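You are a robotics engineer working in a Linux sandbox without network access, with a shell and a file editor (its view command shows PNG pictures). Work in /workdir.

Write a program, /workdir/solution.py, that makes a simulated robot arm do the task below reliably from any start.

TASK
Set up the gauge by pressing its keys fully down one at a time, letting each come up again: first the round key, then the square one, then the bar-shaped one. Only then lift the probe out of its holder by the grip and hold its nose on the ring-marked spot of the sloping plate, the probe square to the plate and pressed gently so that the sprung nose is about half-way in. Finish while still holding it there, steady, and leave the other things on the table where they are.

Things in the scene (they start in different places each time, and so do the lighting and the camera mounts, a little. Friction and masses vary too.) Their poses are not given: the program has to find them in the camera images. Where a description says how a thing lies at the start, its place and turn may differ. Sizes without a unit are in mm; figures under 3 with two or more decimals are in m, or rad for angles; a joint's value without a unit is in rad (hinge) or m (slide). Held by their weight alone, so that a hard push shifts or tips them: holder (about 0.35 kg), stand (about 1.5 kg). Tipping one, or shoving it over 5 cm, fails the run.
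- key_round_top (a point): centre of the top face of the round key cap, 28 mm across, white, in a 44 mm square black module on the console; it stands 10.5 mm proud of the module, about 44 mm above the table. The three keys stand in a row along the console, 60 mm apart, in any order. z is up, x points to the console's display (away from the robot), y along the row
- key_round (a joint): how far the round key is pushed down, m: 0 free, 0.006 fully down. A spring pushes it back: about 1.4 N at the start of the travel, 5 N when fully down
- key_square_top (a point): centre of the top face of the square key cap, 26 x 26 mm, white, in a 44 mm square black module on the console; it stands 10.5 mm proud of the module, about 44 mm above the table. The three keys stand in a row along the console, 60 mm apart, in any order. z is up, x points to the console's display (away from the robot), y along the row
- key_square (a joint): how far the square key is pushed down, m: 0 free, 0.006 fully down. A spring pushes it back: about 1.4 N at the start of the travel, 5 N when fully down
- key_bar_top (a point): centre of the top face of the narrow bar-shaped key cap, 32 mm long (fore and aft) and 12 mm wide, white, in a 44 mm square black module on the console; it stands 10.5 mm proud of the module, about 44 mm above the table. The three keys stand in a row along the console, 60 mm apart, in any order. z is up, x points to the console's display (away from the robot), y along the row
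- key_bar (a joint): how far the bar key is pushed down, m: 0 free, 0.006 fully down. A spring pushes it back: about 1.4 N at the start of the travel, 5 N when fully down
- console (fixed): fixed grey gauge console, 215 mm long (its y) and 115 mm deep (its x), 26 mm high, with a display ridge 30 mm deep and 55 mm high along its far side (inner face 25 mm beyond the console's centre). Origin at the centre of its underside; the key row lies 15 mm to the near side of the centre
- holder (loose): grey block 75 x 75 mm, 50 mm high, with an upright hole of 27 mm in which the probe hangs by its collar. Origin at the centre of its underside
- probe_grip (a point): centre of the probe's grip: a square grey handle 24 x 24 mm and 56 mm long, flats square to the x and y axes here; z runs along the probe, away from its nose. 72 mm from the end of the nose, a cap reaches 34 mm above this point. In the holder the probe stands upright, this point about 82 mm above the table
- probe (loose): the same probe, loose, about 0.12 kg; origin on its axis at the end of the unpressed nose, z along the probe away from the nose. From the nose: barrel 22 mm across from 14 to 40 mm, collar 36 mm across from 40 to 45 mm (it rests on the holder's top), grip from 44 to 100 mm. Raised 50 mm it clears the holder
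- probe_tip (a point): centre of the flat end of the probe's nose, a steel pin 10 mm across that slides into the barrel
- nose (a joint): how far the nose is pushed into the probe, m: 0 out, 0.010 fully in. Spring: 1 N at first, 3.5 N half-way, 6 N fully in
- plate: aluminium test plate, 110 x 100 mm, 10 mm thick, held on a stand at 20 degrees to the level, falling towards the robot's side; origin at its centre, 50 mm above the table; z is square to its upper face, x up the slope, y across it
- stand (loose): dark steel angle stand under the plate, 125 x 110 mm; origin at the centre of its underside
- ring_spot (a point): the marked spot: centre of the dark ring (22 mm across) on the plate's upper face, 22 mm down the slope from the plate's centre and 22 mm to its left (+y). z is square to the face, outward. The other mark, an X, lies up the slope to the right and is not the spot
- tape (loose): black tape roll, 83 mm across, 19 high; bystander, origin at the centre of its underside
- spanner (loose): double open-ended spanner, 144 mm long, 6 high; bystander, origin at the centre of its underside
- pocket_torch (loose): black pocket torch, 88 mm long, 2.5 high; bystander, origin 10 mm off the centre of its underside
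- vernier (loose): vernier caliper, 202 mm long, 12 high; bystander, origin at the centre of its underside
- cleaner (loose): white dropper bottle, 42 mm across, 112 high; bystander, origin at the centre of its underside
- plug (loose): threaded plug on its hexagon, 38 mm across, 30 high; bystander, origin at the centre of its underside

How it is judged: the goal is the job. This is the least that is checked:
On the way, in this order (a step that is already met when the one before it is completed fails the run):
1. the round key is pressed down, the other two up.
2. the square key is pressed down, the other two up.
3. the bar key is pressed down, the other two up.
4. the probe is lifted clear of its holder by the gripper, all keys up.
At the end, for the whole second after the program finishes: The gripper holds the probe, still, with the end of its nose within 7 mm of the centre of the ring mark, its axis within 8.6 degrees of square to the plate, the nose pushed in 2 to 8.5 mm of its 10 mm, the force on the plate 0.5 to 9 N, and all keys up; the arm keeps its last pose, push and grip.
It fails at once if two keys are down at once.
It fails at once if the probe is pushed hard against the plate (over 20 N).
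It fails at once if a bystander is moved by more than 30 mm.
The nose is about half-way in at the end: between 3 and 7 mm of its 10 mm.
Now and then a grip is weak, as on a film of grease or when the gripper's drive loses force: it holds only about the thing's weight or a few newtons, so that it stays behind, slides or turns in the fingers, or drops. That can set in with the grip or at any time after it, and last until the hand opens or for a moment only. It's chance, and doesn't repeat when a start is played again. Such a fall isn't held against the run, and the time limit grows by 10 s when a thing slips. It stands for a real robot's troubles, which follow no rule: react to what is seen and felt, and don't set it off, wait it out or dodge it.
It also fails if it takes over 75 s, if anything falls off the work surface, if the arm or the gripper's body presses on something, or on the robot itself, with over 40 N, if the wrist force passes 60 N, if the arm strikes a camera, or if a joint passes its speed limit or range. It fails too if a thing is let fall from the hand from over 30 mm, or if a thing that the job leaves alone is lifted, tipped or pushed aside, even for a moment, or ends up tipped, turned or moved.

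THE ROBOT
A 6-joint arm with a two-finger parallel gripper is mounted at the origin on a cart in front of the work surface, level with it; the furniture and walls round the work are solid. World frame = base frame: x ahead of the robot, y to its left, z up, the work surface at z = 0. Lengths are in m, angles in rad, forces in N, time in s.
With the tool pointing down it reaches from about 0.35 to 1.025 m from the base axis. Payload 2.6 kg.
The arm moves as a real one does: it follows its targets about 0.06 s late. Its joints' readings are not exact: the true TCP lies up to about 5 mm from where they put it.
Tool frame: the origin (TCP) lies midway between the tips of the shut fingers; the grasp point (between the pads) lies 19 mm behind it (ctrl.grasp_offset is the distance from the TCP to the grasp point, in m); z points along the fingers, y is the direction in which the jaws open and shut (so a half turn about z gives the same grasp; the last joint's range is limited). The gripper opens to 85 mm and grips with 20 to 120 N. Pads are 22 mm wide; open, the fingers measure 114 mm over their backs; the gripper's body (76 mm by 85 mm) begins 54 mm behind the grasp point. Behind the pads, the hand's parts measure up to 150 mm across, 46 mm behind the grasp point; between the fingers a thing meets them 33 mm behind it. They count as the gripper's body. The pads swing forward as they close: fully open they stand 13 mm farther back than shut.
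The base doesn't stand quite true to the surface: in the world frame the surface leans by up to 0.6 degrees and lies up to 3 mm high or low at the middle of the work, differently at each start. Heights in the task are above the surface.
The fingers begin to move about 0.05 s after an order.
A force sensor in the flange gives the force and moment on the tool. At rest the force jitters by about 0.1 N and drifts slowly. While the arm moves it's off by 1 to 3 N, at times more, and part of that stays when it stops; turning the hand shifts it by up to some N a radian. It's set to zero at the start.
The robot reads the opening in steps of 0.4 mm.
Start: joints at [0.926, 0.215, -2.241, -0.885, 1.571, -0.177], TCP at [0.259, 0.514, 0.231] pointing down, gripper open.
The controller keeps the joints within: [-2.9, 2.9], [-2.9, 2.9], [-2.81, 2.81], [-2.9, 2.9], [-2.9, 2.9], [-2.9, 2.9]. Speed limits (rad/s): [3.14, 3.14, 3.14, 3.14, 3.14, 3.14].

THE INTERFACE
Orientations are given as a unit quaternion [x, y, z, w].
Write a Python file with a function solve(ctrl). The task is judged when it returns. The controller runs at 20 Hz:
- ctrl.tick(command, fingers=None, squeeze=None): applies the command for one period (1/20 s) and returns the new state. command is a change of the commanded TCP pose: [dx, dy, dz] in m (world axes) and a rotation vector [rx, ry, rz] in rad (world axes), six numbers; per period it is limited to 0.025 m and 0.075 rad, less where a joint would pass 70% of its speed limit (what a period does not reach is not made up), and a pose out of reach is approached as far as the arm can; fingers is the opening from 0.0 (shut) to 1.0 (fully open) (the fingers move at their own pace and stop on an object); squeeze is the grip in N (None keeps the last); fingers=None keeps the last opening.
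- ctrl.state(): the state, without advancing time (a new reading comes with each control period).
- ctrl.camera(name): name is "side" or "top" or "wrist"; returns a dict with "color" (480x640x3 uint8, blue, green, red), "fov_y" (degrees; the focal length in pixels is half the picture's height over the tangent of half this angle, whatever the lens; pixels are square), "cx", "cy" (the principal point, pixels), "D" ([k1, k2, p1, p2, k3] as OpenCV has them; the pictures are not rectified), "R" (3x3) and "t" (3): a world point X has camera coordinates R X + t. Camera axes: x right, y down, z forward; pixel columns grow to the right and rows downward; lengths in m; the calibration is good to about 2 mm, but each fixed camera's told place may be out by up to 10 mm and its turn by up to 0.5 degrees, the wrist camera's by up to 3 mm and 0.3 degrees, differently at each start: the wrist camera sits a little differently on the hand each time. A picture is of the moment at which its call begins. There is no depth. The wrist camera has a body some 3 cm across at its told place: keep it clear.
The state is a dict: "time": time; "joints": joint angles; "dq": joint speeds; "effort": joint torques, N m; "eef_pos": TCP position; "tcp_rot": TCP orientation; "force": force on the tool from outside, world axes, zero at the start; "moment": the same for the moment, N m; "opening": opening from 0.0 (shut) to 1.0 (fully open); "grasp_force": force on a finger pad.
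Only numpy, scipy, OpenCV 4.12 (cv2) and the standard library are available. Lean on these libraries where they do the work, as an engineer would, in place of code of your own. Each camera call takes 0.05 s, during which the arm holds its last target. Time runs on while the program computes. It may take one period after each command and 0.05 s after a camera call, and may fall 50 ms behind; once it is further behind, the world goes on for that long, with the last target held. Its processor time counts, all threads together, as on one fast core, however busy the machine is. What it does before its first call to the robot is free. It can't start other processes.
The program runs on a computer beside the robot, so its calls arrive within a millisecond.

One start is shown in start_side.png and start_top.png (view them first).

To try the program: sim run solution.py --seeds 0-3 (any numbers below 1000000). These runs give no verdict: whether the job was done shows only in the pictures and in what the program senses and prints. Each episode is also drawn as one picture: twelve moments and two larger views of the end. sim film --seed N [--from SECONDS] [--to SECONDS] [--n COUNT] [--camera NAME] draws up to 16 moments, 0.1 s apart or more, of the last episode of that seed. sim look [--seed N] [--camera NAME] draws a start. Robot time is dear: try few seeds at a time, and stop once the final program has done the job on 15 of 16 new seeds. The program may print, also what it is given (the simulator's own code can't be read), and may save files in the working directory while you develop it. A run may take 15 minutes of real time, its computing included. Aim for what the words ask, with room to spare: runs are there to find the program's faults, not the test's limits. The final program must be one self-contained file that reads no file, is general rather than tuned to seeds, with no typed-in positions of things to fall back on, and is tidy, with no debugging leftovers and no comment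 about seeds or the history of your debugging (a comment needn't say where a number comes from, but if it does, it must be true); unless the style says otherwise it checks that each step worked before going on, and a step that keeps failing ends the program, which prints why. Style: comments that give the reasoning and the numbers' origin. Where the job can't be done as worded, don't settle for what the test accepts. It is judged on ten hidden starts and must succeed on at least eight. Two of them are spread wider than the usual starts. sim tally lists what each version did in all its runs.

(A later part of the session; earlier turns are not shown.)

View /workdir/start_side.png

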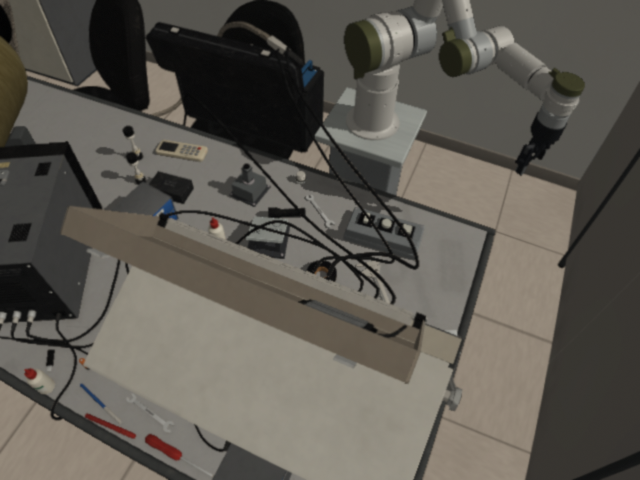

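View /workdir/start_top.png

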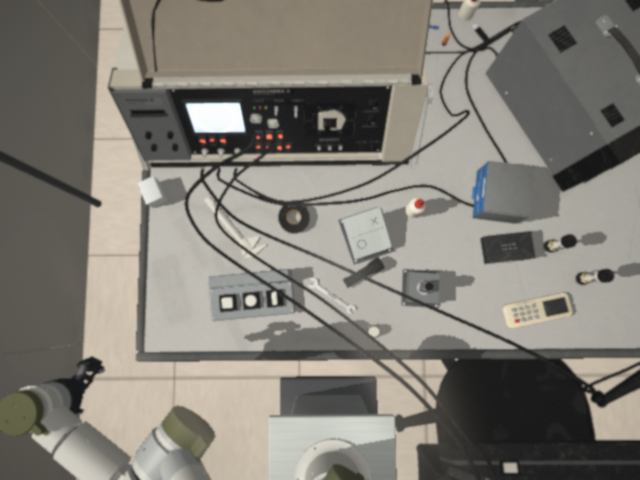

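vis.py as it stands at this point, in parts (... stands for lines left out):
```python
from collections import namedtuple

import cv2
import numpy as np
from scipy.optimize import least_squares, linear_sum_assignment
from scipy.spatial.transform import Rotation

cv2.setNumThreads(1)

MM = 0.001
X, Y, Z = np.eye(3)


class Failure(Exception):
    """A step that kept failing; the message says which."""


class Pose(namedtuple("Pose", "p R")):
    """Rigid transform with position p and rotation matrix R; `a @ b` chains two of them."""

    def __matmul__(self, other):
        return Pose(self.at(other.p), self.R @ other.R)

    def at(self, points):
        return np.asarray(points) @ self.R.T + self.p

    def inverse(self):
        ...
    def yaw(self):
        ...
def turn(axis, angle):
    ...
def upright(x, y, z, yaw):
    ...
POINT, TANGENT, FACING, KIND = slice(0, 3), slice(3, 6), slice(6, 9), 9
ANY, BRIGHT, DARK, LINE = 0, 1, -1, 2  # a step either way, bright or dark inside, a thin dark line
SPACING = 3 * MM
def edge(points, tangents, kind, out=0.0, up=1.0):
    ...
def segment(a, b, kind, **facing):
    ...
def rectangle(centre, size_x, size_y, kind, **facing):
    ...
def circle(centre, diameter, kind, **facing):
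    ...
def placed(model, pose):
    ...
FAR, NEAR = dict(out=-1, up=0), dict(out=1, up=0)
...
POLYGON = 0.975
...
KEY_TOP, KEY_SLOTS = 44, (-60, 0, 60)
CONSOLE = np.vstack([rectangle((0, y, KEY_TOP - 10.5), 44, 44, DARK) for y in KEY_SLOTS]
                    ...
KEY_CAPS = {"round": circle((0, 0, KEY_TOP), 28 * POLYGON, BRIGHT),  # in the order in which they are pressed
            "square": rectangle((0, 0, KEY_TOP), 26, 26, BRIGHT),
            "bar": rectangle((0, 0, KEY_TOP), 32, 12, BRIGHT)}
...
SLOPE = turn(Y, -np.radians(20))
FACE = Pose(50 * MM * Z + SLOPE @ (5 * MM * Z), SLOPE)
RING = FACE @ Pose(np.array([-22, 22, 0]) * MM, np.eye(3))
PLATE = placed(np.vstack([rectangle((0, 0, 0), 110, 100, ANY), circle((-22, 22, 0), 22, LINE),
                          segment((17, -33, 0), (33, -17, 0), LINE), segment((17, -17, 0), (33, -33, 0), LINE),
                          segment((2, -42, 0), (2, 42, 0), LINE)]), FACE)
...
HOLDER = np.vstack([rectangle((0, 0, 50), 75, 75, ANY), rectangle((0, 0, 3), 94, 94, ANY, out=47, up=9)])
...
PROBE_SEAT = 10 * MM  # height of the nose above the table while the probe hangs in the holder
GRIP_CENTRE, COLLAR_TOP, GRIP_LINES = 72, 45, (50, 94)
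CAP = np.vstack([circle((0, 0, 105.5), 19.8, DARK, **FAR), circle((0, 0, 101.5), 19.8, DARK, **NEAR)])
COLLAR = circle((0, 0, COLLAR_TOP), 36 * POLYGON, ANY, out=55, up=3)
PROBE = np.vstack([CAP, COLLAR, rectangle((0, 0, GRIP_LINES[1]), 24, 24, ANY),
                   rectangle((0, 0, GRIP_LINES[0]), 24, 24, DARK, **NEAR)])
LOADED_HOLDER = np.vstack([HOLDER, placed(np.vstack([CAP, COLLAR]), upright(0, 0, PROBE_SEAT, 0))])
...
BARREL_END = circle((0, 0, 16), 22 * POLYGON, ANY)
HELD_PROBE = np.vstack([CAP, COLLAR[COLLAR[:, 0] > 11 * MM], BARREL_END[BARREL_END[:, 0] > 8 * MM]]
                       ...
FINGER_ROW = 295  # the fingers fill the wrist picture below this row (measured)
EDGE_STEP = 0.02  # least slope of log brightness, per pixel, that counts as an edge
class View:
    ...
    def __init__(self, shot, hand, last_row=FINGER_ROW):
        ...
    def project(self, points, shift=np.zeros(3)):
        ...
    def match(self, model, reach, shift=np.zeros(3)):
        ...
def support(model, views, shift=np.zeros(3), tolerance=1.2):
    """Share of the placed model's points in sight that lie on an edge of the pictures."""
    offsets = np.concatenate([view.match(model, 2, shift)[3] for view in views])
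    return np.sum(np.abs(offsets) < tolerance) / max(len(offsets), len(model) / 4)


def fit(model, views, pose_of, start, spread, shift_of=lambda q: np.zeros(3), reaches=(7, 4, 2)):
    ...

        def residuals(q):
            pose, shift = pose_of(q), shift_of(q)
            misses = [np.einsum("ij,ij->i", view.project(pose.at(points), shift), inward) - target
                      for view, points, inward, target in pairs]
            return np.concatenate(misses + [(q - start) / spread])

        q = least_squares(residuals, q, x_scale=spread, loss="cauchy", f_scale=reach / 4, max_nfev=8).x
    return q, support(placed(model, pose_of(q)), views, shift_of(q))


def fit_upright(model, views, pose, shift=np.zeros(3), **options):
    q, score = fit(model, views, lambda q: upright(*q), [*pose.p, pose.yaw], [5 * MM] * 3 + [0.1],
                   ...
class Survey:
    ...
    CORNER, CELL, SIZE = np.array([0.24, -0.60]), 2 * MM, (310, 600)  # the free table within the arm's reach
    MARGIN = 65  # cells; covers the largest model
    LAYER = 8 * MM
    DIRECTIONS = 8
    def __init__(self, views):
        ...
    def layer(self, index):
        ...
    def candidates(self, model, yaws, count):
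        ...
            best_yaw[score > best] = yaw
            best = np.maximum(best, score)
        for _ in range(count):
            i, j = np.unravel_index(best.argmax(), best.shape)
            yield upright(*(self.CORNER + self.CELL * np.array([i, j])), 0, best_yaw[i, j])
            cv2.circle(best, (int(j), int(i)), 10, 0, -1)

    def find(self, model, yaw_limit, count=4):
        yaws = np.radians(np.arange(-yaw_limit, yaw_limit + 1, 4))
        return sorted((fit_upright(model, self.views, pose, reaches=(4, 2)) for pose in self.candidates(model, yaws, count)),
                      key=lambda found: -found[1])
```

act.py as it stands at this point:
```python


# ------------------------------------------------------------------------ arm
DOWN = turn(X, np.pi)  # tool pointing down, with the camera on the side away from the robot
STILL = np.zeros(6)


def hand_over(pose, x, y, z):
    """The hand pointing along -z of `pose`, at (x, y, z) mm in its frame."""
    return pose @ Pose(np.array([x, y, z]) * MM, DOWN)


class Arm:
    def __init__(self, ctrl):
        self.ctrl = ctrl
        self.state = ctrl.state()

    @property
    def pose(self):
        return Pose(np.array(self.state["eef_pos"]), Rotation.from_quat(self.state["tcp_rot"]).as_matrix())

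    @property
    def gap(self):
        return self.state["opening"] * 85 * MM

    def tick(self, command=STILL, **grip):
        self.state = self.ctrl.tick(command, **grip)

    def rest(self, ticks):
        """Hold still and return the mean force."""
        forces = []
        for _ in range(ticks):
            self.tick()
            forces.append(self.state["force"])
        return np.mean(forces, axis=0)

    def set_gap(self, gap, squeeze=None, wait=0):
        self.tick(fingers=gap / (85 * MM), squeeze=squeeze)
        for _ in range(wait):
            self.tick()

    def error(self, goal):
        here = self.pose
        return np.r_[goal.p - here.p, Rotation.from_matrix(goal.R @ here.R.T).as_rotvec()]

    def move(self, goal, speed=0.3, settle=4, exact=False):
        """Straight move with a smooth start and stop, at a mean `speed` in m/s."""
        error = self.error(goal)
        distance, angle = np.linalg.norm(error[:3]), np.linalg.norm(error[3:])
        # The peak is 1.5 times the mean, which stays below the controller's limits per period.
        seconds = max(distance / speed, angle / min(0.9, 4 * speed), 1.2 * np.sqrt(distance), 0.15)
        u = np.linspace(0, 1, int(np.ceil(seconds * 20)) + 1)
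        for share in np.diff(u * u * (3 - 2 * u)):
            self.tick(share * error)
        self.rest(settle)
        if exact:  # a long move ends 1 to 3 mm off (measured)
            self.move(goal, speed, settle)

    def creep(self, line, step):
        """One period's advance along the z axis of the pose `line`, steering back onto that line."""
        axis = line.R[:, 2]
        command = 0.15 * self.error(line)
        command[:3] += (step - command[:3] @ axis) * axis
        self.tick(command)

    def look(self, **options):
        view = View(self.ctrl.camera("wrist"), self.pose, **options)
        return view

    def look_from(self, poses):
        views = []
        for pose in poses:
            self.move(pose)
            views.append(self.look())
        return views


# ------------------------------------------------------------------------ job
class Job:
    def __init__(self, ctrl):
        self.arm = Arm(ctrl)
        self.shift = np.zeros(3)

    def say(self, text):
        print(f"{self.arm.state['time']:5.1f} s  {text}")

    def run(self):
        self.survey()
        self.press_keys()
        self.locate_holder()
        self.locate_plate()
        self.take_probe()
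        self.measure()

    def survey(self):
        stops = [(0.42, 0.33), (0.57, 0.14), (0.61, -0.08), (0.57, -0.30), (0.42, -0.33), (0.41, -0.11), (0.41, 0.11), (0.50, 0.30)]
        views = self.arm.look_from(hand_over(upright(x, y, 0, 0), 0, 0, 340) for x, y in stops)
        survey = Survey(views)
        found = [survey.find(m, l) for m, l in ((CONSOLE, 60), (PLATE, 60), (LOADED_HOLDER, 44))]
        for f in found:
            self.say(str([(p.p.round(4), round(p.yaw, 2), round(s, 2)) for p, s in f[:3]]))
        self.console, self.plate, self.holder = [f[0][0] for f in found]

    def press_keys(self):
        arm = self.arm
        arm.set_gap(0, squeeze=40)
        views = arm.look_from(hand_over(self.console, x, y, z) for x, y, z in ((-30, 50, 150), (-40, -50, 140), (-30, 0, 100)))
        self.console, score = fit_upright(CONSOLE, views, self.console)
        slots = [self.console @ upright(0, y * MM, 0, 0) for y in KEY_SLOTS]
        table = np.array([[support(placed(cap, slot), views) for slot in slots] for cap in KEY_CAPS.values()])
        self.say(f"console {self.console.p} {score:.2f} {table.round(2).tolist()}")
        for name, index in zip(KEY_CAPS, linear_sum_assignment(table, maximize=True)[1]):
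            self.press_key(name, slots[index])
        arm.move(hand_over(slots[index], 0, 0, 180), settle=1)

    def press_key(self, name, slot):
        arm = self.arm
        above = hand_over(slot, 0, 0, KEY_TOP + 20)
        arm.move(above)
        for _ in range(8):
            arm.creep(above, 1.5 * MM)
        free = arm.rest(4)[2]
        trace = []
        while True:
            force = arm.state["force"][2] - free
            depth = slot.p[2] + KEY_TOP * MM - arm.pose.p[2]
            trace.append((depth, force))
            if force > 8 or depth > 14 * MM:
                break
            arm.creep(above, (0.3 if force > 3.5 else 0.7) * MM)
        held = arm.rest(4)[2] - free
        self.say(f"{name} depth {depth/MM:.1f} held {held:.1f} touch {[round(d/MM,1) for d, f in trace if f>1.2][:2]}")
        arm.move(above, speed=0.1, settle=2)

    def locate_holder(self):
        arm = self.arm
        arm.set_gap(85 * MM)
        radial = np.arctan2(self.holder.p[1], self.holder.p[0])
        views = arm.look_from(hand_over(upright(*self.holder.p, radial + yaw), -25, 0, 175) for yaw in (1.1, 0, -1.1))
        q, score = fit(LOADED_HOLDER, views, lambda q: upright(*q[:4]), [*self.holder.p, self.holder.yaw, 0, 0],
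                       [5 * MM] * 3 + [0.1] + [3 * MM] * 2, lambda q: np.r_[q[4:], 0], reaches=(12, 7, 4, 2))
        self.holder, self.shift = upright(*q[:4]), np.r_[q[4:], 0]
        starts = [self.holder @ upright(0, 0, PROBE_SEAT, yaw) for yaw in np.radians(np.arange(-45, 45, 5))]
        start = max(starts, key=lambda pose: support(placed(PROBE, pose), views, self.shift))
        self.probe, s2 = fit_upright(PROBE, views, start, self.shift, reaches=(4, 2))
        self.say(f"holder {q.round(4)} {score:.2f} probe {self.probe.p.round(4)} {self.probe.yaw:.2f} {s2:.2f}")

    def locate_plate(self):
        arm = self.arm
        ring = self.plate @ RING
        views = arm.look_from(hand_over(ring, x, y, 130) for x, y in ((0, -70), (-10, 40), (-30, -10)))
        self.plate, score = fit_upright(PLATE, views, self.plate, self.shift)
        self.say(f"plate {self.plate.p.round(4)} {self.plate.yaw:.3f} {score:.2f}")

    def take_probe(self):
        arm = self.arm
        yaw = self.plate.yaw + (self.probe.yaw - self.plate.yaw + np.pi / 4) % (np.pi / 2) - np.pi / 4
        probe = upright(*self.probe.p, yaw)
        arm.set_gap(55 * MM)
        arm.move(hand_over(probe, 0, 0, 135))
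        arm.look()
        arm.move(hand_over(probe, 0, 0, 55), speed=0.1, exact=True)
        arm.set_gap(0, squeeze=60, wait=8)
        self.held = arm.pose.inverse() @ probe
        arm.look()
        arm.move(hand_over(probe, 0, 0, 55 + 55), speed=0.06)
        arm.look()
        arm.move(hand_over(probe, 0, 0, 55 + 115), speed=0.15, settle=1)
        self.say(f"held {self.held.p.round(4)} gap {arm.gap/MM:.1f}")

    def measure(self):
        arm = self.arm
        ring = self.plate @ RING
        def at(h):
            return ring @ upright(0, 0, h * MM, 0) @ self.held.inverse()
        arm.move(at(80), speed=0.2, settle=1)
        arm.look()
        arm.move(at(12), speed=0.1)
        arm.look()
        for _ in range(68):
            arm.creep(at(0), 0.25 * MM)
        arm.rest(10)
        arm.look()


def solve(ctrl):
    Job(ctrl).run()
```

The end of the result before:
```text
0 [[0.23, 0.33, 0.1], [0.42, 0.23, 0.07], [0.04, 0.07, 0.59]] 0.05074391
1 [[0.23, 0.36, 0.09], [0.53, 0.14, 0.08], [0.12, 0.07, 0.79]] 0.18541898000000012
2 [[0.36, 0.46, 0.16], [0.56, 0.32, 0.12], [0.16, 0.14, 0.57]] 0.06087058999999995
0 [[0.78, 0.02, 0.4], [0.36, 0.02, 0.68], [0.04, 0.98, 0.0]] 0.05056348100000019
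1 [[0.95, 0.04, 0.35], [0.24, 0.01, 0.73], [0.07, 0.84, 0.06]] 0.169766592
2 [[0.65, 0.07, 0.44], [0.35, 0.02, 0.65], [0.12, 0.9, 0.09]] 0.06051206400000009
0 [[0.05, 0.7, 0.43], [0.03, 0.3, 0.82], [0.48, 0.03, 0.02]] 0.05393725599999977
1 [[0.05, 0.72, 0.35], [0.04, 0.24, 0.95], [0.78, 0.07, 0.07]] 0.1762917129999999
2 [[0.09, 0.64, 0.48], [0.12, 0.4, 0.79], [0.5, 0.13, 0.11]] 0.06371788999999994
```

```bash
cd /workdir; for s in $(seq 100 119); do sim look --seed $s --camera top; done | awk '{print $2}' > l.txt; python3 -c "
import cv2,numpy as np
a=[cv2.imread(l.strip())[140:380,110:590] for l in open('l.txt')]
cv2.imwrite('m.png',np.vstack([np.hstack(a[i:i+4]) for i in range(0,20,4)]))"
```

View /workdir/m.png

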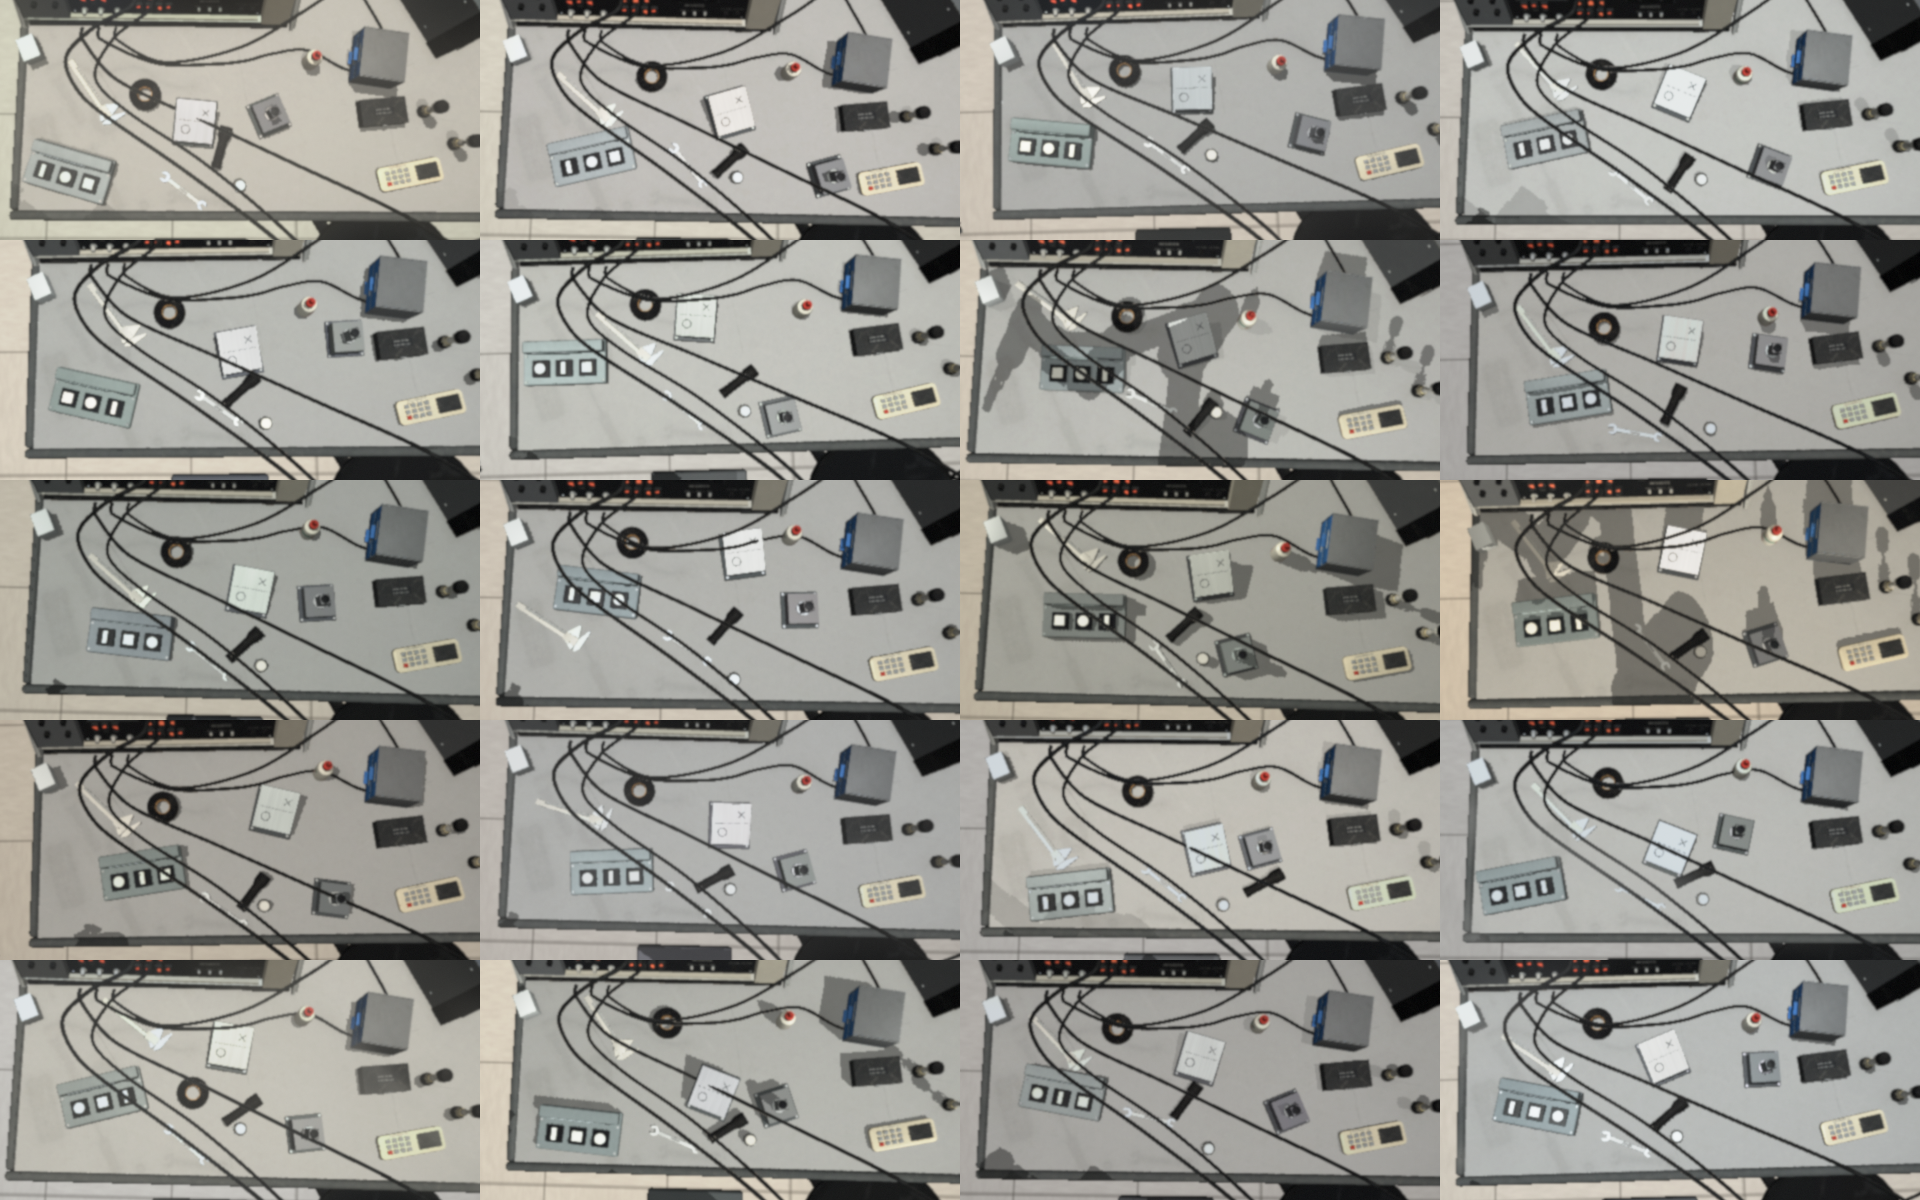

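```bash
cd /workdir; python3 - <<'E'
s=open('vis.py').read()
a=s.index("    def find(self")
s=s[:a]+'''    def find(self, model, yaws, count=5):
        """Fitted candidate poses, the best supported first. `yaws` are the turns to try, in degrees."""
        fits = [fit_upright(model, self.views, pose, reaches=(4, 2))
                for pose in self.candidates(model, np.radians(yaws), count)]
        print([(p.p.round(3).tolist(), round(float(s), 2)) for p, s in sorted(fits, key=lambda found: -found[1])[:3]])  # DEV
        return [pose for pose, _ in sorted(fits, key=lambda found: -found[1])]


def key_evidence(view, console):
    """How well each cap's outline (rows) fits each slot of the console (columns) in one picture."""
    console = fit_upright(CONSOLE, [view], console, reaches=(4, 2))[0]
    table = np.zeros((3, 3))
    for (row, cap), (column, y) in product(enumerate(KEY_CAPS.values()), enumerate(KEY_SLOTS)):
        def pose_of(q):
            return console @ upright(q[0], y * MM + q[1], 0, 0)
        q = fit(cap, [view], pose_of, [0, 0], [0.5 * MM] * 2, reaches=(3,))[0]
        table[row, column] = support(placed(cap, pose_of(q)), [view], tolerance=0.8)
    return table


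def fit_held(view, held, shift):
    """The probe's pose in the hand and its support, given the pose `held` that it had last."""
    grip = Pose(GRIP_CENTRE * MM * Z, np.eye(3))

    def moved(q):
        return held @ grip @ Pose(np.array(q[:3]), cv2.Rodrigues(np.array(q[3:], float))[0]) @ grip.inverse()

    def refine(start, **options):
        q, score = fit(HELD_PROBE, [view], lambda q: view.hand @ moved(q), start,
                       [1 * MM, 1 * MM, 2 * MM, 0.01, 0.03, 0.03], lambda q: shift, **options)
        return moved(q), score

    best = refine(np.zeros(6))
    if best[1] < 0.75:
        # Between flat pads it can only have slid, and turned about the direction of the jaws.
        starts = [[x * MM, 0, z * MM, 0, np.radians(angle), 0]
                  for x in (-3, 0, 3) for z in range(-44, 13, 4) for angle in range(-30, 31, 5)]
        starts.sort(key=lambda q: -support(placed(HELD_PROBE, view.hand @ moved(q)), [view], shift, 3))
        best = max([best] + [refine(start) for start in starts[:6]], key=lambda found: found[1])
    return best
'''
s=s.replace('''    offsets = np.concatenate([view.match(model, 2, shift)[3] for view in views])''','''    offsets = np.concatenate([view.match(model, int(np.ceil(tolerance)) + 1, shift)[3] for view in views])''')
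s=s.replace("from collections import namedtuple\n","from collections import namedtuple\nfrom itertools import permutations, product\n").replace("least_squares, linear_sum_assignment","least_squares")
s=s.replace('''    """A step that kept failing; the message says which."""
''','''    """A step that kept failing; the message says which."""


class Slip(Exception):
    """The probe has moved in the fingers, or left them."""
''')
open('vis.py','w').write(s)
E
cat > act.py <<'E'


# ------------------------------------------------------------------------ arm
DOWN = turn(X, np.pi)  # tool pointing down, with the camera on the +x side
FULL_GAP = 85 * MM


def hand_over(pose, x, y, z):
    """The hand pointing along -z of `pose`, at (x, y, z) mm in its frame."""
    return pose @ Pose(np.array([x, y, z]) * MM, DOWN)


def raised(pose, millimetres):
    return pose @ upright(0, 0, millimetres * MM, 0)


def angle_between(a, b):
    return np.arccos(np.clip(a @ b, -1, 1))


class Arm:
    """Motion on top of the controller's per-period increments."""

    def __init__(self, ctrl):
        self.ctrl = ctrl
        self.state = ctrl.state()

    @property
    def pose(self):
        return Pose(np.array(self.state["eef_pos"]), Rotation.from_quat(self.state["tcp_rot"]).as_matrix())

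    @property
    def force(self):
        return np.array(self.state["force"])

    @property
    def gap(self):
        return self.state["opening"] * FULL_GAP

    def tick(self, command=np.zeros(6), **grip):
        self.state = self.ctrl.tick(command, **grip)

    def rest(self, ticks):
        """Hold still and return the mean force."""
        forces = []
        for _ in range(ticks):
            self.tick()
            forces.append(self.force)
        return np.mean(forces, axis=0)

    def set_gap(self, gap, squeeze=None):
        self.tick(fingers=gap / FULL_GAP, squeeze=squeeze)

    def error(self, goal):
        here = self.pose
        return np.r_[goal.p - here.p, Rotation.from_matrix(goal.R @ here.R.T).as_rotvec()]

    def move(self, goal, speed=0.3, settle=4, exact=False):
        """Straight move with a smooth start and stop, at a mean `speed` in m/s."""
        error = self.error(goal)
        distance, angle = np.linalg.norm(error[:3]), np.linalg.norm(error[3:])
        # The peak rate is 1.5 times the mean, so 0.3 m/s and 0.9 rad/s keep within the limits per period.
        # The square root keeps the acceleration to about 4 m/s2.
        seconds = max(distance / speed, angle / min(0.9, 4 * speed), 1.2 * np.sqrt(distance), 0.15)
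        u = np.linspace(0, 1, int(np.ceil(seconds * 20)) + 1)
        for share in np.diff(u * u * (3 - 2 * u)):
            self.tick(share * error)
        self.rest(settle)
        if exact:  # a move ends 1 to 3 mm off (measured), which a second, tiny one takes out
            self.move(goal, speed, settle)
        elif np.linalg.norm(self.error(goal)[:3]) > 25 * MM:
            raise Failure(f"the arm did not reach {goal.p.round(3)}")

    def creep(self, line, axis, step):
        """One period's `step` along `axis`, steering onto the line that runs that way through the pose `line`."""
        command = 0.15 * self.error(line)
        command[:3] += (step - command[:3] @ axis) * axis
        self.tick(command)

    def feel_to(self, goal, axis, step, limit):
        """Creep along `axis` to `goal`. False if something pushed back with more than `limit` N on the way."""
        free = self.rest(2)
        while self.error(goal)[:3] @ axis > 1.5 * step:  # the arm runs on by that much
            if (free - self.force) @ axis > limit:
                return False
            self.creep(goal, axis, step)
        self.rest(3)
        return True

    def look(self, **options):
        return View(self.ctrl.camera("wrist"), self.pose, **options)

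    def look_from(self, poses):
        views = []
        for pose in poses:
            self.move(pose)
            views.append(self.look())
        return views


# ------------------------------------------------------------------------ job
# Places from which the wrist camera, between them, sees the whole table in reach at least twice.
SURVEY_STOPS = [(0.42, 0.33), (0.60, 0.18), (0.62, -0.06), (0.57, -0.30),
                (0.42, -0.33), (0.41, -0.11), (0.41, 0.11), (0.54, 0.32)]
CONFIRMED = 0.5  # least support in close views; the right pose gets 0.7 to 0.9 (measured)
TRAVEL_HEIGHT = 180  # mm; a carried nose then passes 13 mm above the tallest bystander, the 112 mm bottle
SQUEEZE = 60  # N; mid-range, and some fifty times the probe's weight
GRIP_HEIGHT = 55  # mm from the nose to the fingertips, which puts the pads round the middle of the grip
NOSE_DEPTH, NOSE_PRELOAD, NOSE_RATE = 5 * MM, 1.0, 0.5 / MM  # half-way in; the spring's N and N/m


def nose_force(depth):
    return (depth > 0) * (NOSE_PRELOAD + NOSE_RATE * depth)


def first_touch(travels, forces):
    """Fit the nose spring's curve to an approach. Returns the travel at first touch and the sensor's offset."""
    touches = np.arange(min(travels), max(travels), 0.1 * MM)
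    misfit = np.array(forces) - nose_force(np.array(travels) - touches[:, None])
    best = misfit.var(axis=1).argmin()
    return touches[best], misfit[best].mean()


class Job:
    def __init__(self, ctrl):
        self.arm = Arm(ctrl)
        self.shift = np.zeros(3)  # true minus told place of the wrist camera, in the tool frame
        self.ring = None  # pose of the marked spot
        self.holder = None
        self.seat = None  # pose of the probe while it hangs in the holder
        self.held = None  # pose of the probe in the tool frame

    def say(self, text):
        print(f"{self.arm.state['time']:5.1f} s  {text}")

    def run(self):
        survey = Survey(self.arm.look_from(hand_over(upright(x, y, 0, 0), 0, 0, 340) for x, y in SURVEY_STOPS))
        consoles = survey.find(CONSOLE, range(-60, 61, 4))
        plates = survey.find(PLATE, range(-60, 61, 4))
        holders = survey.find(LOADED_HOLDER, range(-44, 45, 4), count=8)

        console, keys = self.confirm("console", consoles, self.read_console)
        for name, key in keys.items():
            self.press_key(name, key)
        self.rise()

        # The console's square modules resemble the holder, but nothing can stand where the console does.
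        holders = [pose for pose in holders if np.any(np.abs(console.inverse().at(pose.p)[:2]) > [0.08, 0.12])]
        self.seat = self.confirm("probe in its holder", holders, self.locate_seat)
        self.ring = self.confirm("plate", plates, self.locate_ring)

        for _ in range(4):
            try:
                self.take_probe()
                self.carry_to_ring()
                self.press_nose()
                return
            except Slip as slip:
                self.say(f"slip: {slip}")
                self.recover()
        raise Failure("the probe slipped in every grip")

    def confirm(self, name, candidates, examine):
        """Examine the survey's best candidates from close by, and return the first result that holds up."""
        for pose in candidates[:3]:
            result = examine(pose)
            if result is not None:
                return result
            self.rise()
        raise Failure(f"the {name} was not found")

    def rise(self, height=TRAVEL_HEIGHT, speed=0.3):
        here = self.arm.pose
        if here.p[2] < (height - 10) * MM:
            self.arm.move(Pose(np.r_[here.p[:2], height * MM], here.R), speed, settle=2)

    # Keys

    def read_console(self, console):
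        """The console's pose and each key's, or None if the console is not there."""
        arm = self.arm
        arm.set_gap(0, squeeze=40)  # the shut fingers make the stylus
        views, evidence = [], np.zeros((3, 3))
        # A cable can hide a cap from one place, so go on looking from others until one order of the keys leads clearly.
        for stop in ((-30, 50, 150), (-40, -50, 140), (-30, 0, 100), (10, 40, 130), (-80, 0, 150), (0, -60, 120),
                     (-60, 70, 110), (-60, -70, 110)):
            views += arm.look_from([hand_over(console, *stop)])
            if len(views) < 3:
                continue
            console, score = fit_upright(CONSOLE, views, console)
            if score < CONFIRMED:
                return None
            evidence += sum(key_evidence(view, console) for view in (views if len(views) == 3 else views[-1:]))
            orders = sorted(((evidence[range(3), order].sum(), order) for order in permutations(range(3))), reverse=True)
            lead = orders[0][0] - orders[1][0]
            if lead > 1.2:  # an unhidden view adds about 1 (measured)
                self.say(f"console at {console.p.round(3)}, support {score:.2f}, key order leads by {lead:.1f}")
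                return console, {name: console @ upright(0, KEY_SLOTS[slot] * MM, KEY_TOP * MM, 0)
                                 for name, slot in zip(KEY_CAPS, orders[0][1])}
        raise Failure("the keys' shapes could not be told apart")

    def press_key(self, name, key):
        """Push the key to its stop and let it up again, checking both against the spring's force."""
        arm = self.arm
        above = hand_over(key, 0, 0, 22)  # 11 mm above the display ridge
        for _ in range(2):
            arm.move(above)
            arm.feel_to(hand_over(key, 0, 0, 9), -Z, 1.5 * MM, limit=4)
            free = arm.rest(3)[2]
            down, up = [], []
            # The spring gives 5 N at most, so 8 N is the stop. The arm is stiff: go slowly just before it.
            while arm.force[2] - free < 8 and arm.pose.p[2] > key.p[2] - 14 * MM:
                down.append((arm.pose.p[2], arm.force[2] - free))
                arm.creep(above, -Z, (0.3 if down[-1][1] > 3.5 else 0.7) * MM)
            pressed = arm.rest(4)[2] - free
            stop = arm.pose.p[2]
            for _ in range(7):
                arm.creep(above, Z, 1.0 * MM)
                up.append((arm.pose.p[2], arm.force[2] - free))
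            arm.move(above, speed=0.1, settle=1)
            # From 1 to 5 mm above the stop the spring gives about 3 N, going down and, if the key follows, coming up.
            springs = [np.mean([force for z, force in trace if 1 * MM < z - stop < 5 * MM] or [0]) for trace in (down, up)]
            if pressed > 6.5 and min(springs) > 1.2:
                self.say(f"{name} key pressed to its stop with {pressed:.0f} N and released")
                print(np.round(springs, 1), round((key.p[2] - stop) / MM, 1))  # DEV
                return
        raise Failure(f"the {name} key did not go down to a stop and spring back")

    # Finding the probe and the spot

    def locate_seat(self, holder):
        """The pose of the probe in the holder, or None.

        The hand turns between the views. An error in the camera's told place turns with it while the holder
        stays put, so the same fit also calibrates the camera.
        """
        arm = self.arm
        arm.set_gap(FULL_GAP)
        outward = np.arctan2(holder.p[1], holder.p[0])
        views = arm.look_from(hand_over(upright(*holder.p, outward + yaw), -25, 0, TRAVEL_HEIGHT) for yaw in (1.1, 0, -1.1))
        q, score = fit(LOADED_HOLDER, views, lambda q: upright(*q[:4]), [*holder.p, holder.yaw, *self.shift[:2]],
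                       [5 * MM] * 3 + [0.1] + [3 * MM] * 2, lambda q: np.r_[q[4:], 0], reaches=(12, 7, 4, 2))
        holder, shift = upright(*q[:4]), np.r_[q[4:], 0]
        # The probe hangs loosely in its hole, turned any way.
        start = max((holder @ upright(0, 0, PROBE_SEAT, yaw) for yaw in np.radians(range(-45, 45, 3))),
                    key=lambda pose: support(placed(PROBE, pose), views, shift))
        seat, probe_score = fit_upright(PROBE, views, start, shift, reaches=(4, 2))
        self.say(f"probe at {seat.p.round(3)}, support {score:.2f} and {probe_score:.2f}, camera off by {(shift[:2] / MM).round(1)} mm")
        if score < CONFIRMED or probe_score < 0.4:
            return None
        self.holder, self.shift = holder, shift
        return seat

    def locate_ring(self, plate):
        """The pose of the marked spot, or None. The hand looks square at the plate, as it will stand at the end."""
        ring = plate @ RING
        views = self.arm.look_from(hand_over(ring, x, y, 140) for x, y in ((0, -70), (-10, 50), (-30, -10)))
        plate, score = fit_upright(PLATE, views, plate, self.shift)
        self.say(f"ring at {(plate @ RING).p.round(3)}, support {score:.2f}")
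        return plate @ RING if score >= CONFIRMED else None

    # Holding the probe

    def hand_for(self, probe):
        """The hand's pose that brings the held probe to the pose `probe`."""
        return probe @ self.held.inverse()

    def see_probe(self):
        """Update the probe's pose in the hand from a picture. Returns how far its nose has moved there."""
        if self.arm.gap < 15 * MM:  # even the cap is 20 mm across
            raise Slip("the fingers are empty")
        held, score = fit_held(self.arm.look(last_row=470), self.held, self.shift)
        print("   held", (held.p / MM).round(1), np.degrees(Rotation.from_matrix(DOWN @ held.R).as_rotvec()).round(1), round(score, 2), round(self.arm.state["grasp_force"]), round(self.arm.gap / MM, 1), self.arm.state["time"])  # DEV
        if score < 0.55:  # a cable close to the lens can hide it all; keep the last pose until the next look
            return 0.0
        before, self.held = self.held, held
        return np.linalg.norm(held.p - before.p)

    def check_grip(self):
        moved = self.see_probe()
        if moved > 3 * MM:
            raise Slip(f"the nose has moved {moved / MM:.0f} mm in the hand")
        if abs(self.arm.gap - 24 * MM) > 2.5 * MM:
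            raise Slip("the pads are not on the grip's flats")
        if self.arm.state["grasp_force"] < SQUEEZE / 3:
            raise Slip("the fingers have lost their force")

    def take_probe(self):
        arm = self.arm
        # Of the grip's two pairs of flats, take the one that needs less turning on the way to the plate.
        yaw = self.ring.yaw + (self.seat.yaw - self.ring.yaw + np.pi / 4) % (np.pi / 2) - np.pi / 4
        self.seat = upright(*self.seat.p, yaw)
        grasp = hand_over(self.seat, 0, 0, GRIP_HEIGHT)
        arm.set_gap(50 * MM)  # 13 mm clear on each side, and narrow enough to pass the neighbours
        if np.linalg.norm(arm.error(grasp)[:2]) > 10 * MM:
            arm.move(hand_over(self.seat, 0, 0, TRAVEL_HEIGHT - 20), settle=2)
        arm.move(hand_over(self.seat, 0, 0, 115), settle=2)
        if not arm.feel_to(grasp, -Z, 4 * MM, limit=12):
            raise Failure("the fingers met something on the way down to the grip")
        arm.move(grasp)
        arm.set_gap(0, SQUEEZE)
        arm.rest(8)
        self.held = arm.pose.inverse() @ self.seat
        self.see_probe()
        # Check once while a slipping probe still drops back into its hole, and again when it is clear.
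        for lift in (25, 60):
            arm.move(hand_over(self.seat, 0, 0, GRIP_HEIGHT + lift), speed=0.06)
            self.check_grip()
        self.say("probe lifted")

    def carry_to_ring(self):
        arm, normal = self.arm, self.ring.R[:, 2]
        self.rise(speed=0.12)
        arm.move(self.hand_for(raised(self.ring, 85)), speed=0.18)
        self.check_grip()
        arm.move(self.hand_for(raised(self.ring, 45)), speed=0.1)
        self.check_grip()
        # 12 mm is twice the largest error measured in the plate's height.
        if not arm.feel_to(self.hand_for(raised(self.ring, 12)), -normal, 1.5 * MM, limit=3.5):
            self.see_probe()
            raise Slip("the nose met the plate early")
        self.check_grip()

    def press_nose(self):
        """Push the nose half-way in, and return once it has stayed so, on the spot and square.

        A probe that slips now is supported by the plate, so the hand follows it up instead of lifting it again.
        """
        arm, normal = self.arm, self.ring.R[:, 2]
        line, start = self.hand_for(self.ring), self.held
        travels, forces = [], []

        def push(step):
            arm.creep(line, -normal, step)
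            travels.append((line.p - arm.pose.p) @ normal)
            forces.append(arm.force @ normal)
            if arm.gap < 15 * MM:
                raise Slip("the fingers are empty")
            if travels[-1] > 25 * MM:  # more than the nose's travel and a slide up to the collar together
                raise Failure("the nose did not meet the plate")

        # The sensor's offset changes with every move, so take it from this approach itself.
        while len(forces) < 12 or np.mean(forces[-3:]) - np.median(forces[:12]) < 2.2:
            push(0.35 * MM)
        touch, offset = first_touch(travels, forces)

        steady = 0
        for _ in range(12):
            by_force = ((arm.rest(8) @ normal) - offset - NOSE_PRELOAD) / NOSE_RATE
            by_travel = (line.p - arm.pose.p) @ normal - touch
            moved = self.see_probe()
            slid = np.linalg.norm(self.held.p - start.p) > 1.5 * MM or by_travel - by_force > 2.5 * MM
            depth = by_force if slid else (by_force + by_travel) / 2  # the hand's travel misleads after a slide
            print("   depth", round(by_force / MM, 1), round(by_travel / MM, 1), slid, round(touch / MM, 1))  # DEV
            if abs(depth - NOSE_DEPTH) < 0.7 * MM and moved < 1.5 * MM:
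                steady += 1
                if steady == 2:
                    return self.check_result(depth)
                continue
            steady = 0
            steps = int(abs(NOSE_DEPTH - depth) / (0.25 * MM))
            for _ in range(steps):
                push(np.sign(NOSE_DEPTH - depth) * 0.25 * MM)
            # While the probe keeps sliding the force stays low; the collar ends that when it meets the fingertips.
            while slid and np.mean(forces[-4:]) - offset < nose_force(NOSE_DEPTH) - 0.4:
                push(0.25 * MM)
        raise Failure("the nose did not stay half-way in")

    def check_result(self, depth):
        probe = self.ring.inverse() @ self.arm.pose @ self.held
        miss, lean = np.linalg.norm(probe.p[:2]), np.degrees(angle_between(probe.R[:, 2], Z))
        if miss > 4 * MM or lean > 5:  # a little over half of the task's limits, as these are estimates
            raise Slip(f"the nose is {miss / MM:.0f} mm off the spot and leans {lean:.0f} degrees")
        self.say(f"holding: nose {depth / MM:.1f} mm in, {miss / MM:.1f} mm off the spot, {lean:.1f} degrees off square")

    # After a slip

    def recover(self):
        """Get the probe back into its holder, where the hand can open and grip it afresh."""
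        try:
            self.put_back()
        except Slip:
            self.arm.set_gap(FULL_GAP)
            self.rise()
            seat = self.locate_seat(self.holder)
            if seat is None:
                raise Failure("the probe has been dropped") from None
            self.seat = seat

    def put_back(self):
        arm = self.arm
        self.see_probe()
        hole = upright(*self.holder.at(PROBE_SEAT * Z), self.seat.yaw)
        nose = (arm.pose @ self.held).p
        if np.linalg.norm((nose - hole.p)[:2]) > 15 * MM:
            self.rise((arm.pose.p[2] - nose[2]) / MM + TRAVEL_HEIGHT - GRIP_HEIGHT, speed=0.1)
            arm.move(self.hand_for(raised(hole, 115)), speed=0.15)
            self.see_probe()
        for _ in range(3):
            if (arm.pose @ self.held).p[2] > hole.p[2] + 42 * MM:  # the nose is out of the hole: aim it first
                for _ in range(3):
                    arm.move(self.hand_for(raised(hole, 52)), speed=0.1, exact=True)
                    if self.see_probe() < 1.5 * MM:
                        break
            arm.feel_to(self.hand_for(hole), -Z, 1.5 * MM, limit=5)
            self.see_probe()
            probe = arm.pose @ self.held
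            if probe.p[2] < hole.p[2] + 8 * MM:
                arm.set_gap(50 * MM)
                arm.rest(6)
                self.seat = upright(*probe.p[:2], self.seat.p[2], self.seat.yaw)
                self.say("probe put back")
                return
            arm.move(self.hand_for(raised(hole, 52)), speed=0.08)
            self.see_probe()
        raise Failure("the probe would not go back into its holder")


def solve(ctrl):
    job = Job(ctrl)
    try:
        job.run()
    except Failure as failure:
        job.say(f"giving up: {failure}")
E
cat vis.py act.py rec.py > dev.py; sim run dev.py --seeds 104-109
```

```text
seed 104: ran (45.88 s, 1.13 s of it while the program computed)
  peaks (forces smoothed over 0.04 s; joint_speed as a share of its limit): {'wrist_N': 15.85, 'joint_speed': 0.61}
  printed:
    [([0.427, 0.325, -0.001], 0.79), ([0.413, 0.267, -0.001], 0.53), ([0.441, 0.383, -0.001], 0.49)]
    [([0.553, -0.048, -0.003], 0.52), ([0.582, -0.461, -0.012], 0.26), ([0.448, 0.295, 0.002], 0.22)]
    [([0.584, -0.321, -0.005], 0.61), ([0.591, -0.442, -0.007], 0.28), ([0.414, 0.267, 0.005], 0.27)]
     11.9 s  console at [ 0.427  0.325 -0.004], support 0.89, key order leads by 3.0
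     15.4 s  round key pressed to its stop with 13 N and released
    [3.7 3.4] 3.5
     18.7 s  square key pressed to its stop with 13 N and released
    [3.3 3.5] 3.4
     22.0 s  bar key pressed to its stop with 12 N and released
    [3.1 2.7] 3.5
     27.9 s  probe at [ 0.586 -0.323  0.004], support 0.80 and 0.74, camera off by [0.1 2. ] mm
     31.4 s  ring at [ 0.528 -0.031  0.041], support 0.75
       held [-3.6 -1.1 59.4] [ 0.4  0.5 -0.2] 0.84 60 23.1 34.8333
       held [-3.5 -1.  59.5] [ 0.3  0.4 -0.3] 0.95 60 23.1 35.4833
       held [-3.5 -0.9 59.5] [ 0.3  0.4 -0.3] 0.95 60 23.1 36.3333
     36.3 s  probe lifted
       held [-3.5 -0.8 59.2] [ 0.2  0.5 -0.3] 0.91 60 23.1 38.9333
       held [-3.5 -0.7 59.3] [ 0.1  0.5 -0.2] 0.9 60 23.1 39.6333
       held [-3.5 -1.  59.3] [ 0.3  0.5 -0.3] 0.9 60 23.1 40.9833
       held [-3.5 -1.2 59.2] [ 0.4  0.5 -0.3] 0.91 60 23.1 43.3833
       depth 3.7 3.7 False -1.9
       held [-3.5 -1.3 59.2] [ 0.5  0.5 -0.2] 0.93 60 23.1 44.0833
       depth 5.0 5.1 False -1.9
       held [-3.5 -1.4 59.2] [ 0.5  0.5 -0.3] 0.93 60 23.1 44.5333
       depth 5.0 5.1 False -1.9
     44.5 s  holding: nose 5.1 mm in, 0.5 mm off the spot, 0.2 degrees off square
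    data/r_2191348.pkl
seed 105: ran (45.9 s, 2.05 s of it while the program computed)
  peaks (forces smoothed over 0.04 s; joint_speed as a share of its limit): {'wrist_N': 17.83, 'joint_speed': 0.48}
  printed:
    [([0.52, 0.35, -0.003], 0.79), ([0.521, 0.41, -0.003], 0.59), ([0.52, 0.29, -0.003], 0.53)]
    [([0.643, 0.008, 0.0], 0.61), ([0.589, -0.461, 0.005], 0.36), ([0.552, 0.321, -0.004], 0.35)]
    [([0.378, -0.202, 0.002], 0.67), ([0.524, 0.408, 0.005], 0.38), ([0.523, 0.29, 0.002], 0.37)]
     12.8 s  console at [ 0.521  0.35  -0.004], support 0.96, key order leads by 3.7
     16.1 s  round key pressed to its stop with 11 N and released
    [3.  3.6] 3.0
     19.2 s  square key pressed to its stop with 14 N and released
    [3.1 3.4] 2.7
     22.4 s  bar key pressed to its stop with 13 N and released
    [3.2 3.5] 2.9
     28.2 s  probe at [ 0.378 -0.202  0.011], support 0.80 and 0.71, camera off by [-1.8 -0.8] mm
     31.4 s  ring at [0.623 0.032 0.042], support 0.89
       held [-0.6  0.3 55.6] [0.  0.3 0.2] 0.89 60 23.4 34.85
       held [-0.4 -0.  55.1] [0.1 0.4 0.2] 0.98 59 23.4 35.55
       held [-0.4 -0.1 54.8] [0.1 0.5 0.2] 0.95 59 23.4 36.4
     36.4 s  probe lifted
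       held [-0.5 -0.2 55.3] [0.3 0.4 0.1] 0.99 59 23.4 39.0
       held [-0.7 -0.3 55.5] [0.3 0.4 0.3] 0.96 59 23.4 39.65
       held [-0.6 -0.4 55.5] [0.3 0.4 0.2] 0.99 59 23.4 41.1
       held [-0.6 -0.4 55.5] [0.4 0.4 0. ] 0.98 59 23.4 43.25
       depth 3.2 2.6 False -2.2
       held [-0.6 -0.5 55.5] [0.4 0.4 0. ] 0.99 60 23.4 44.1
       depth 4.9 4.8 False -2.2
       held [-0.6 -0.5 55.5] [0.4 0.4 0. ] 0.99 60 23.4 44.55
       depth 5.1 4.8 False -2.2
     44.5 s  holding: nose 5.0 mm in, 0.4 mm off the spot, 0.1 degrees off square
    data/r_2191374.pkl
seed 106: ran (45.36 s, 1.66 s of it while the program computed)
  peaks (forces smoothed over 0.04 s; joint_speed as a share of its limit): {'wrist_N': 15.96, 'joint_speed': 0.55}
  printed:
    [([0.514, 0.215, -0.003], 0.48), ([0.402, -0.505, -0.004], 0.32), ([0.514, 0.155, -0.002], 0.31)]
    [([0.612, -0.064, -0.003], 0.51), ([0.44, -0.514, 0.008], 0.31), ([0.585, -0.46, -0.007], 0.29)]
    [([0.404, -0.229, 0.0], 0.6), ([0.582, -0.485, 0.011], 0.3), ([0.412, -0.485, -0.003], 0.29)]
     12.3 s  console at [ 0.515  0.214 -0.005], support 0.69, key order leads by 2.2
     15.8 s  round key pressed to its stop with 13 N and released
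    [3.2 3. ] 3.3
     19.0 s  square key pressed to its stop with 11 N and released
    [3.7 3. ] 3.0
     22.3 s  bar key pressed to its stop with 12 N and released
    [3.5 3.6] 3.5
     27.5 s  probe at [ 0.404 -0.234  0.006], support 0.78 and 0.69, camera off by [-1.5  1.6] mm
     31.3 s  ring at [ 0.581 -0.052  0.041], support 0.79
       held [-0.1  0.1 57.1] [ 0.2 -0.6  0. ] 0.91 59 23.4 34.5583
       held [-0.1 -0.1 57.3] [ 0.3 -0.7  0. ] 0.98 59 23.4 35.2583
       held [ 0.   0.2 57.1] [ 0.2 -0.7  0. ] 0.98 59 23.4 36.1083
     36.1 s  probe lifted
       held [ 0.   0.  56.8] [ 0.3 -0.6 -0.1] 0.94 59 23.4 38.1583
       held [ 0.   0.2 57.1] [ 0.2 -0.7 -0.2] 0.9 59 23.4 38.8083
       held [-0.   0.1 57.1] [ 0.2 -0.6 -0.2] 0.91 59 23.4 40.2083
       held [ 0.   0.2 57. ] [ 0.2 -0.6 -0.2] 0.94 59 23.4 42.7583
       depth 3.1 3.3 False -1.4
       held [ 0.   0.2 56.9] [ 0.2 -0.6 -0.2] 0.94 59 23.4 43.5583
       depth 5.6 5.3 False -1.4
       held [ 0.   0.2 56.9] [ 0.2 -0.6 -0.2] 0.94 59 23.4 44.0083
       depth 5.4 5.3 False -1.4
     44.0 s  holding: nose 5.3 mm in, 0.3 mm off the spot, 0.1 degrees off square
    data/r_2191332.pkl
seed 107: ran (44.35 s, 0.85 s of it while the program computed)
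  peaks (forces smoothed over 0.04 s; joint_speed as a share of its limit): {'wrist_N': 16.42, 'joint_speed': 0.61}
  printed:
    [([0.444, 0.234, -0.006], 0.74), ([0.436, 0.293, -0.006], 0.57), ([0.442, 0.254, -0.005], 0.48)]
    [([0.6, -0.056, -0.004], 0.61), ([0.589, -0.456, 0.004], 0.3), ([0.475, 0.276, 0.005], 0.29)]
    [([0.563, -0.287, -0.004], 0.78), ([0.567, -0.445, -0.007], 0.4), ([0.599, -0.443, -0.007], 0.36)]
     11.7 s  console at [ 0.443  0.233 -0.008], support 0.92, key order leads by 3.0
     15.0 s  round key pressed to its stop with 13 N and released
    [2.8 2.4] 1.4
     18.2 s  square key pressed to its stop with 15 N and released
    [3.5 2.8] 1.6
     21.2 s  bar key pressed to its stop with 11 N and released
    [3.2 3.1] 1.8
     27.1 s  probe at [ 0.562 -0.289  0.007], support 0.92 and 0.81, camera off by [-1.6  1.3] mm
     30.2 s  ring at [ 0.581 -0.033  0.039], support 0.93
       held [-1.9  0.  59.4] [0.4 0.4 0.2] 0.9 60 23.4 33.55
       held [-1.7  0.  59.4] [0.3 0.3 0.1] 0.98 60 23.4 34.2
       held [-1.7  0.1 59.4] [ 0.3  0.3 -0. ] 1.0 60 23.4 35.0
     35.0 s  probe lifted
       held [-1.8  0.1 59.1] [0.3 0.4 0.1] 0.91 60 23.4 37.35
       held [-2.   0.  59.6] [0.3 0.4 0.2] 0.93 60 23.4 38.05
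       held [-2.  -0.  59.5] [0.3 0.4 0.2] 0.95 60 23.4 39.4
       held [-2.  -0.1 59.5] [0.4 0.4 0.2] 0.98 60 23.4 41.95
       depth 4.1 3.9 False -1.4
       held [-2.  -0.1 59.4] [0.4 0.4 0.2] 0.98 60 23.4 42.55
       depth 4.6 4.7 False -1.4
       held [-2.  -0.  59.4] [0.4 0.4 0.2] 0.98 60 23.4 43.0
       depth 4.7 4.7 False -1.4
     43.0 s  holding: nose 4.7 mm in, 1.0 mm off the spot, 0.1 degrees off square
    data/r_2191304.pkl
seed 108: ran (44.53 s, 1.57 s of it while the program computed)
  peaks (forces smoothed over 0.04 s; joint_speed as a share of its limit): {'wrist_N': 14.97, 'joint_speed': 0.7}
  printed:
    [([0.428, 0.229, -0.004], 0.62), ([0.433, 0.288, -0.004], 0.49), ([0.423, 0.169, -0.004], 0.44)]
    [([0.561, -0.076, -0.002], 0.52), ([0.582, -0.462, -0.008], 0.24), ([0.447, 0.203, 0.003], 0.2)]
    [([0.535, -0.25, -0.005], 0.57), ([0.436, 0.284, 0.002], 0.33), ([0.43, 0.23, 0.001], 0.3)]
     12.5 s  console at [ 0.428  0.228 -0.006], support 0.84, key order leads by 3.6
     15.8 s  round key pressed to its stop with 12 N and released
    [2.9 3.1] 1.4
     18.8 s  square key pressed to its stop with 14 N and released
    [3.2 2.8] 1.3
     21.9 s  bar key pressed to its stop with 13 N and released
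    [3.5 2.9] 1.1
     27.6 s  probe at [ 0.535 -0.252  0.006], support 0.86 and 0.81, camera off by [0.8 1.7] mm
     30.8 s  ring at [ 0.546 -0.052  0.041], support 0.76
       held [-1.2 -0.5 58.9] [ 0.2 -0.3 -0.2] 0.91 60 23.4 33.925
       held [-1.2 -0.6 59. ] [ 0.3 -0.4 -0.3] 1.0 60 23.4 34.575
       held [-1.2 -0.6 59. ] [ 0.3 -0.4 -0.4] 1.0 60 23.4 35.375
     35.4 s  probe lifted
       held [-1.3 -0.5 58.8] [ 0.2 -0.2 -0.2] 1.0 60 23.4 37.475
       held [-1.2 -0.5 58.4] [ 0.2 -0.2 -0.2] 0.96 60 23.4 38.175
       held [-1.4 -0.5 58.9] [ 0.2 -0.2 -0.2] 0.95 60 23.4 39.575
       held [-1.3 -0.4 59.2] [ 0.2 -0.4 -0.1] 0.96 60 23.4 41.825
       depth 2.6 2.7 False -1.4
       held [-1.4 -0.4 59.2] [ 0.2 -0.4 -0.3] 0.98 60 23.4 42.725
       depth 4.8 5.0 False -1.4
       held [-1.4 -0.5 59.2] [ 0.2 -0.4 -0.3] 0.98 60 23.4 43.175
       depth 5.0 5.0 False -1.4
     43.2 s  holding: nose 5.0 mm in, 0.7 mm off the spot, 0.1 degrees off square
    data/r_2192231.pkl
seed 109: ran (44.73 s, 1.77 s of it while the program computed)
  peaks (forces smoothed over 0.04 s; joint_speed as a share of its limit): {'wrist_N': 15.9, 'joint_speed': 0.69}
  printed:
    [([0.565, 0.251, -0.005], 0.54), ([0.572, 0.31, -0.008], 0.41), ([0.568, 0.272, -0.009], 0.37)]
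    [([0.684, -0.123, -0.003], 0.49), ([0.586, -0.464, 0.003], 0.32), ([0.589, 0.256, -0.003], 0.26)]
    [([0.541, -0.27, 0.004], 0.56), ([0.597, -0.476, -0.003], 0.31), ([0.576, -0.474, 0.004], 0.3)]
     12.5 s  console at [ 0.565  0.252 -0.006], support 0.68, key order leads by 2.8
     15.8 s  round key pressed to its stop with 12 N and released
    [3.5 2.5] 1.8
     18.9 s  square key pressed to its stop with 11 N and released
    [3.3 3.6] 2.4
     22.1 s  bar key pressed to its stop with 13 N and released
    [3.5 3.7] 3.1
     27.9 s  probe at [ 0.541 -0.268  0.012], support 0.90 and 0.80, camera off by [-2.3 -1.7] mm
     31.5 s  ring at [ 0.659 -0.101  0.045], support 0.75
       held [-1.7 -0.4 59.1] [-0.1  0.  -0.3] 0.88 60 23.4 34.325
       held [-1.5 -0.3 59.2] [-0.1 -0.1 -0.3] 0.96 60 23.4 34.975
       held [-1.6 -0.4 59.2] [-0.1 -0.1 -0.4] 0.96 60 23.4 35.825
     35.8 s  probe lifted
       held [-1.5 -0.4 58.9] [-0.1  0.  -0.3] 0.99 60 23.4 37.625
       held [-1.6 -0.7 58.8] [ 0.   0.1 -0.2] 0.98 60 23.4 38.275
       held [-1.5 -0.7 58.8] [ 0.1 -0.  -0.3] 0.96 60 23.4 39.625
       held [-1.5 -0.6 58.8] [ 0.   0.  -0.1] 0.99 60 23.4 42.075
       depth 3.1 2.6 False -1.3
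       held [-1.6 -0.8 58.8] [ 0.1  0.1 -0.2] 0.98 60 23.4 42.925
       depth 5.1 4.8 False -1.3
       held [-1.6 -0.8 58.8] [ 0.1  0.1 -0.2] 0.99 60 23.4 43.375
       depth 5.0 4.8 False -1.3
     43.4 s  holding: nose 4.9 mm in, 0.3 mm off the spot, 0.2 degrees off square
    data/r_2192211.pkl
seed 104 drawn, picture: /workdir/pics/film_13_104.png
seed 105 drawn, picture: /workdir/pics/film_13_105.png
seed 106 drawn, picture: /workdir/pics/film_13_106.png
seed 107 drawn, picture: /workdir/pics/film_13_107.png
seed 108 drawn, picture: /workdir/pics/film_13_108.png
seed 109 drawn, picture: /workdir/pics/film_13_109.png
6 run
```

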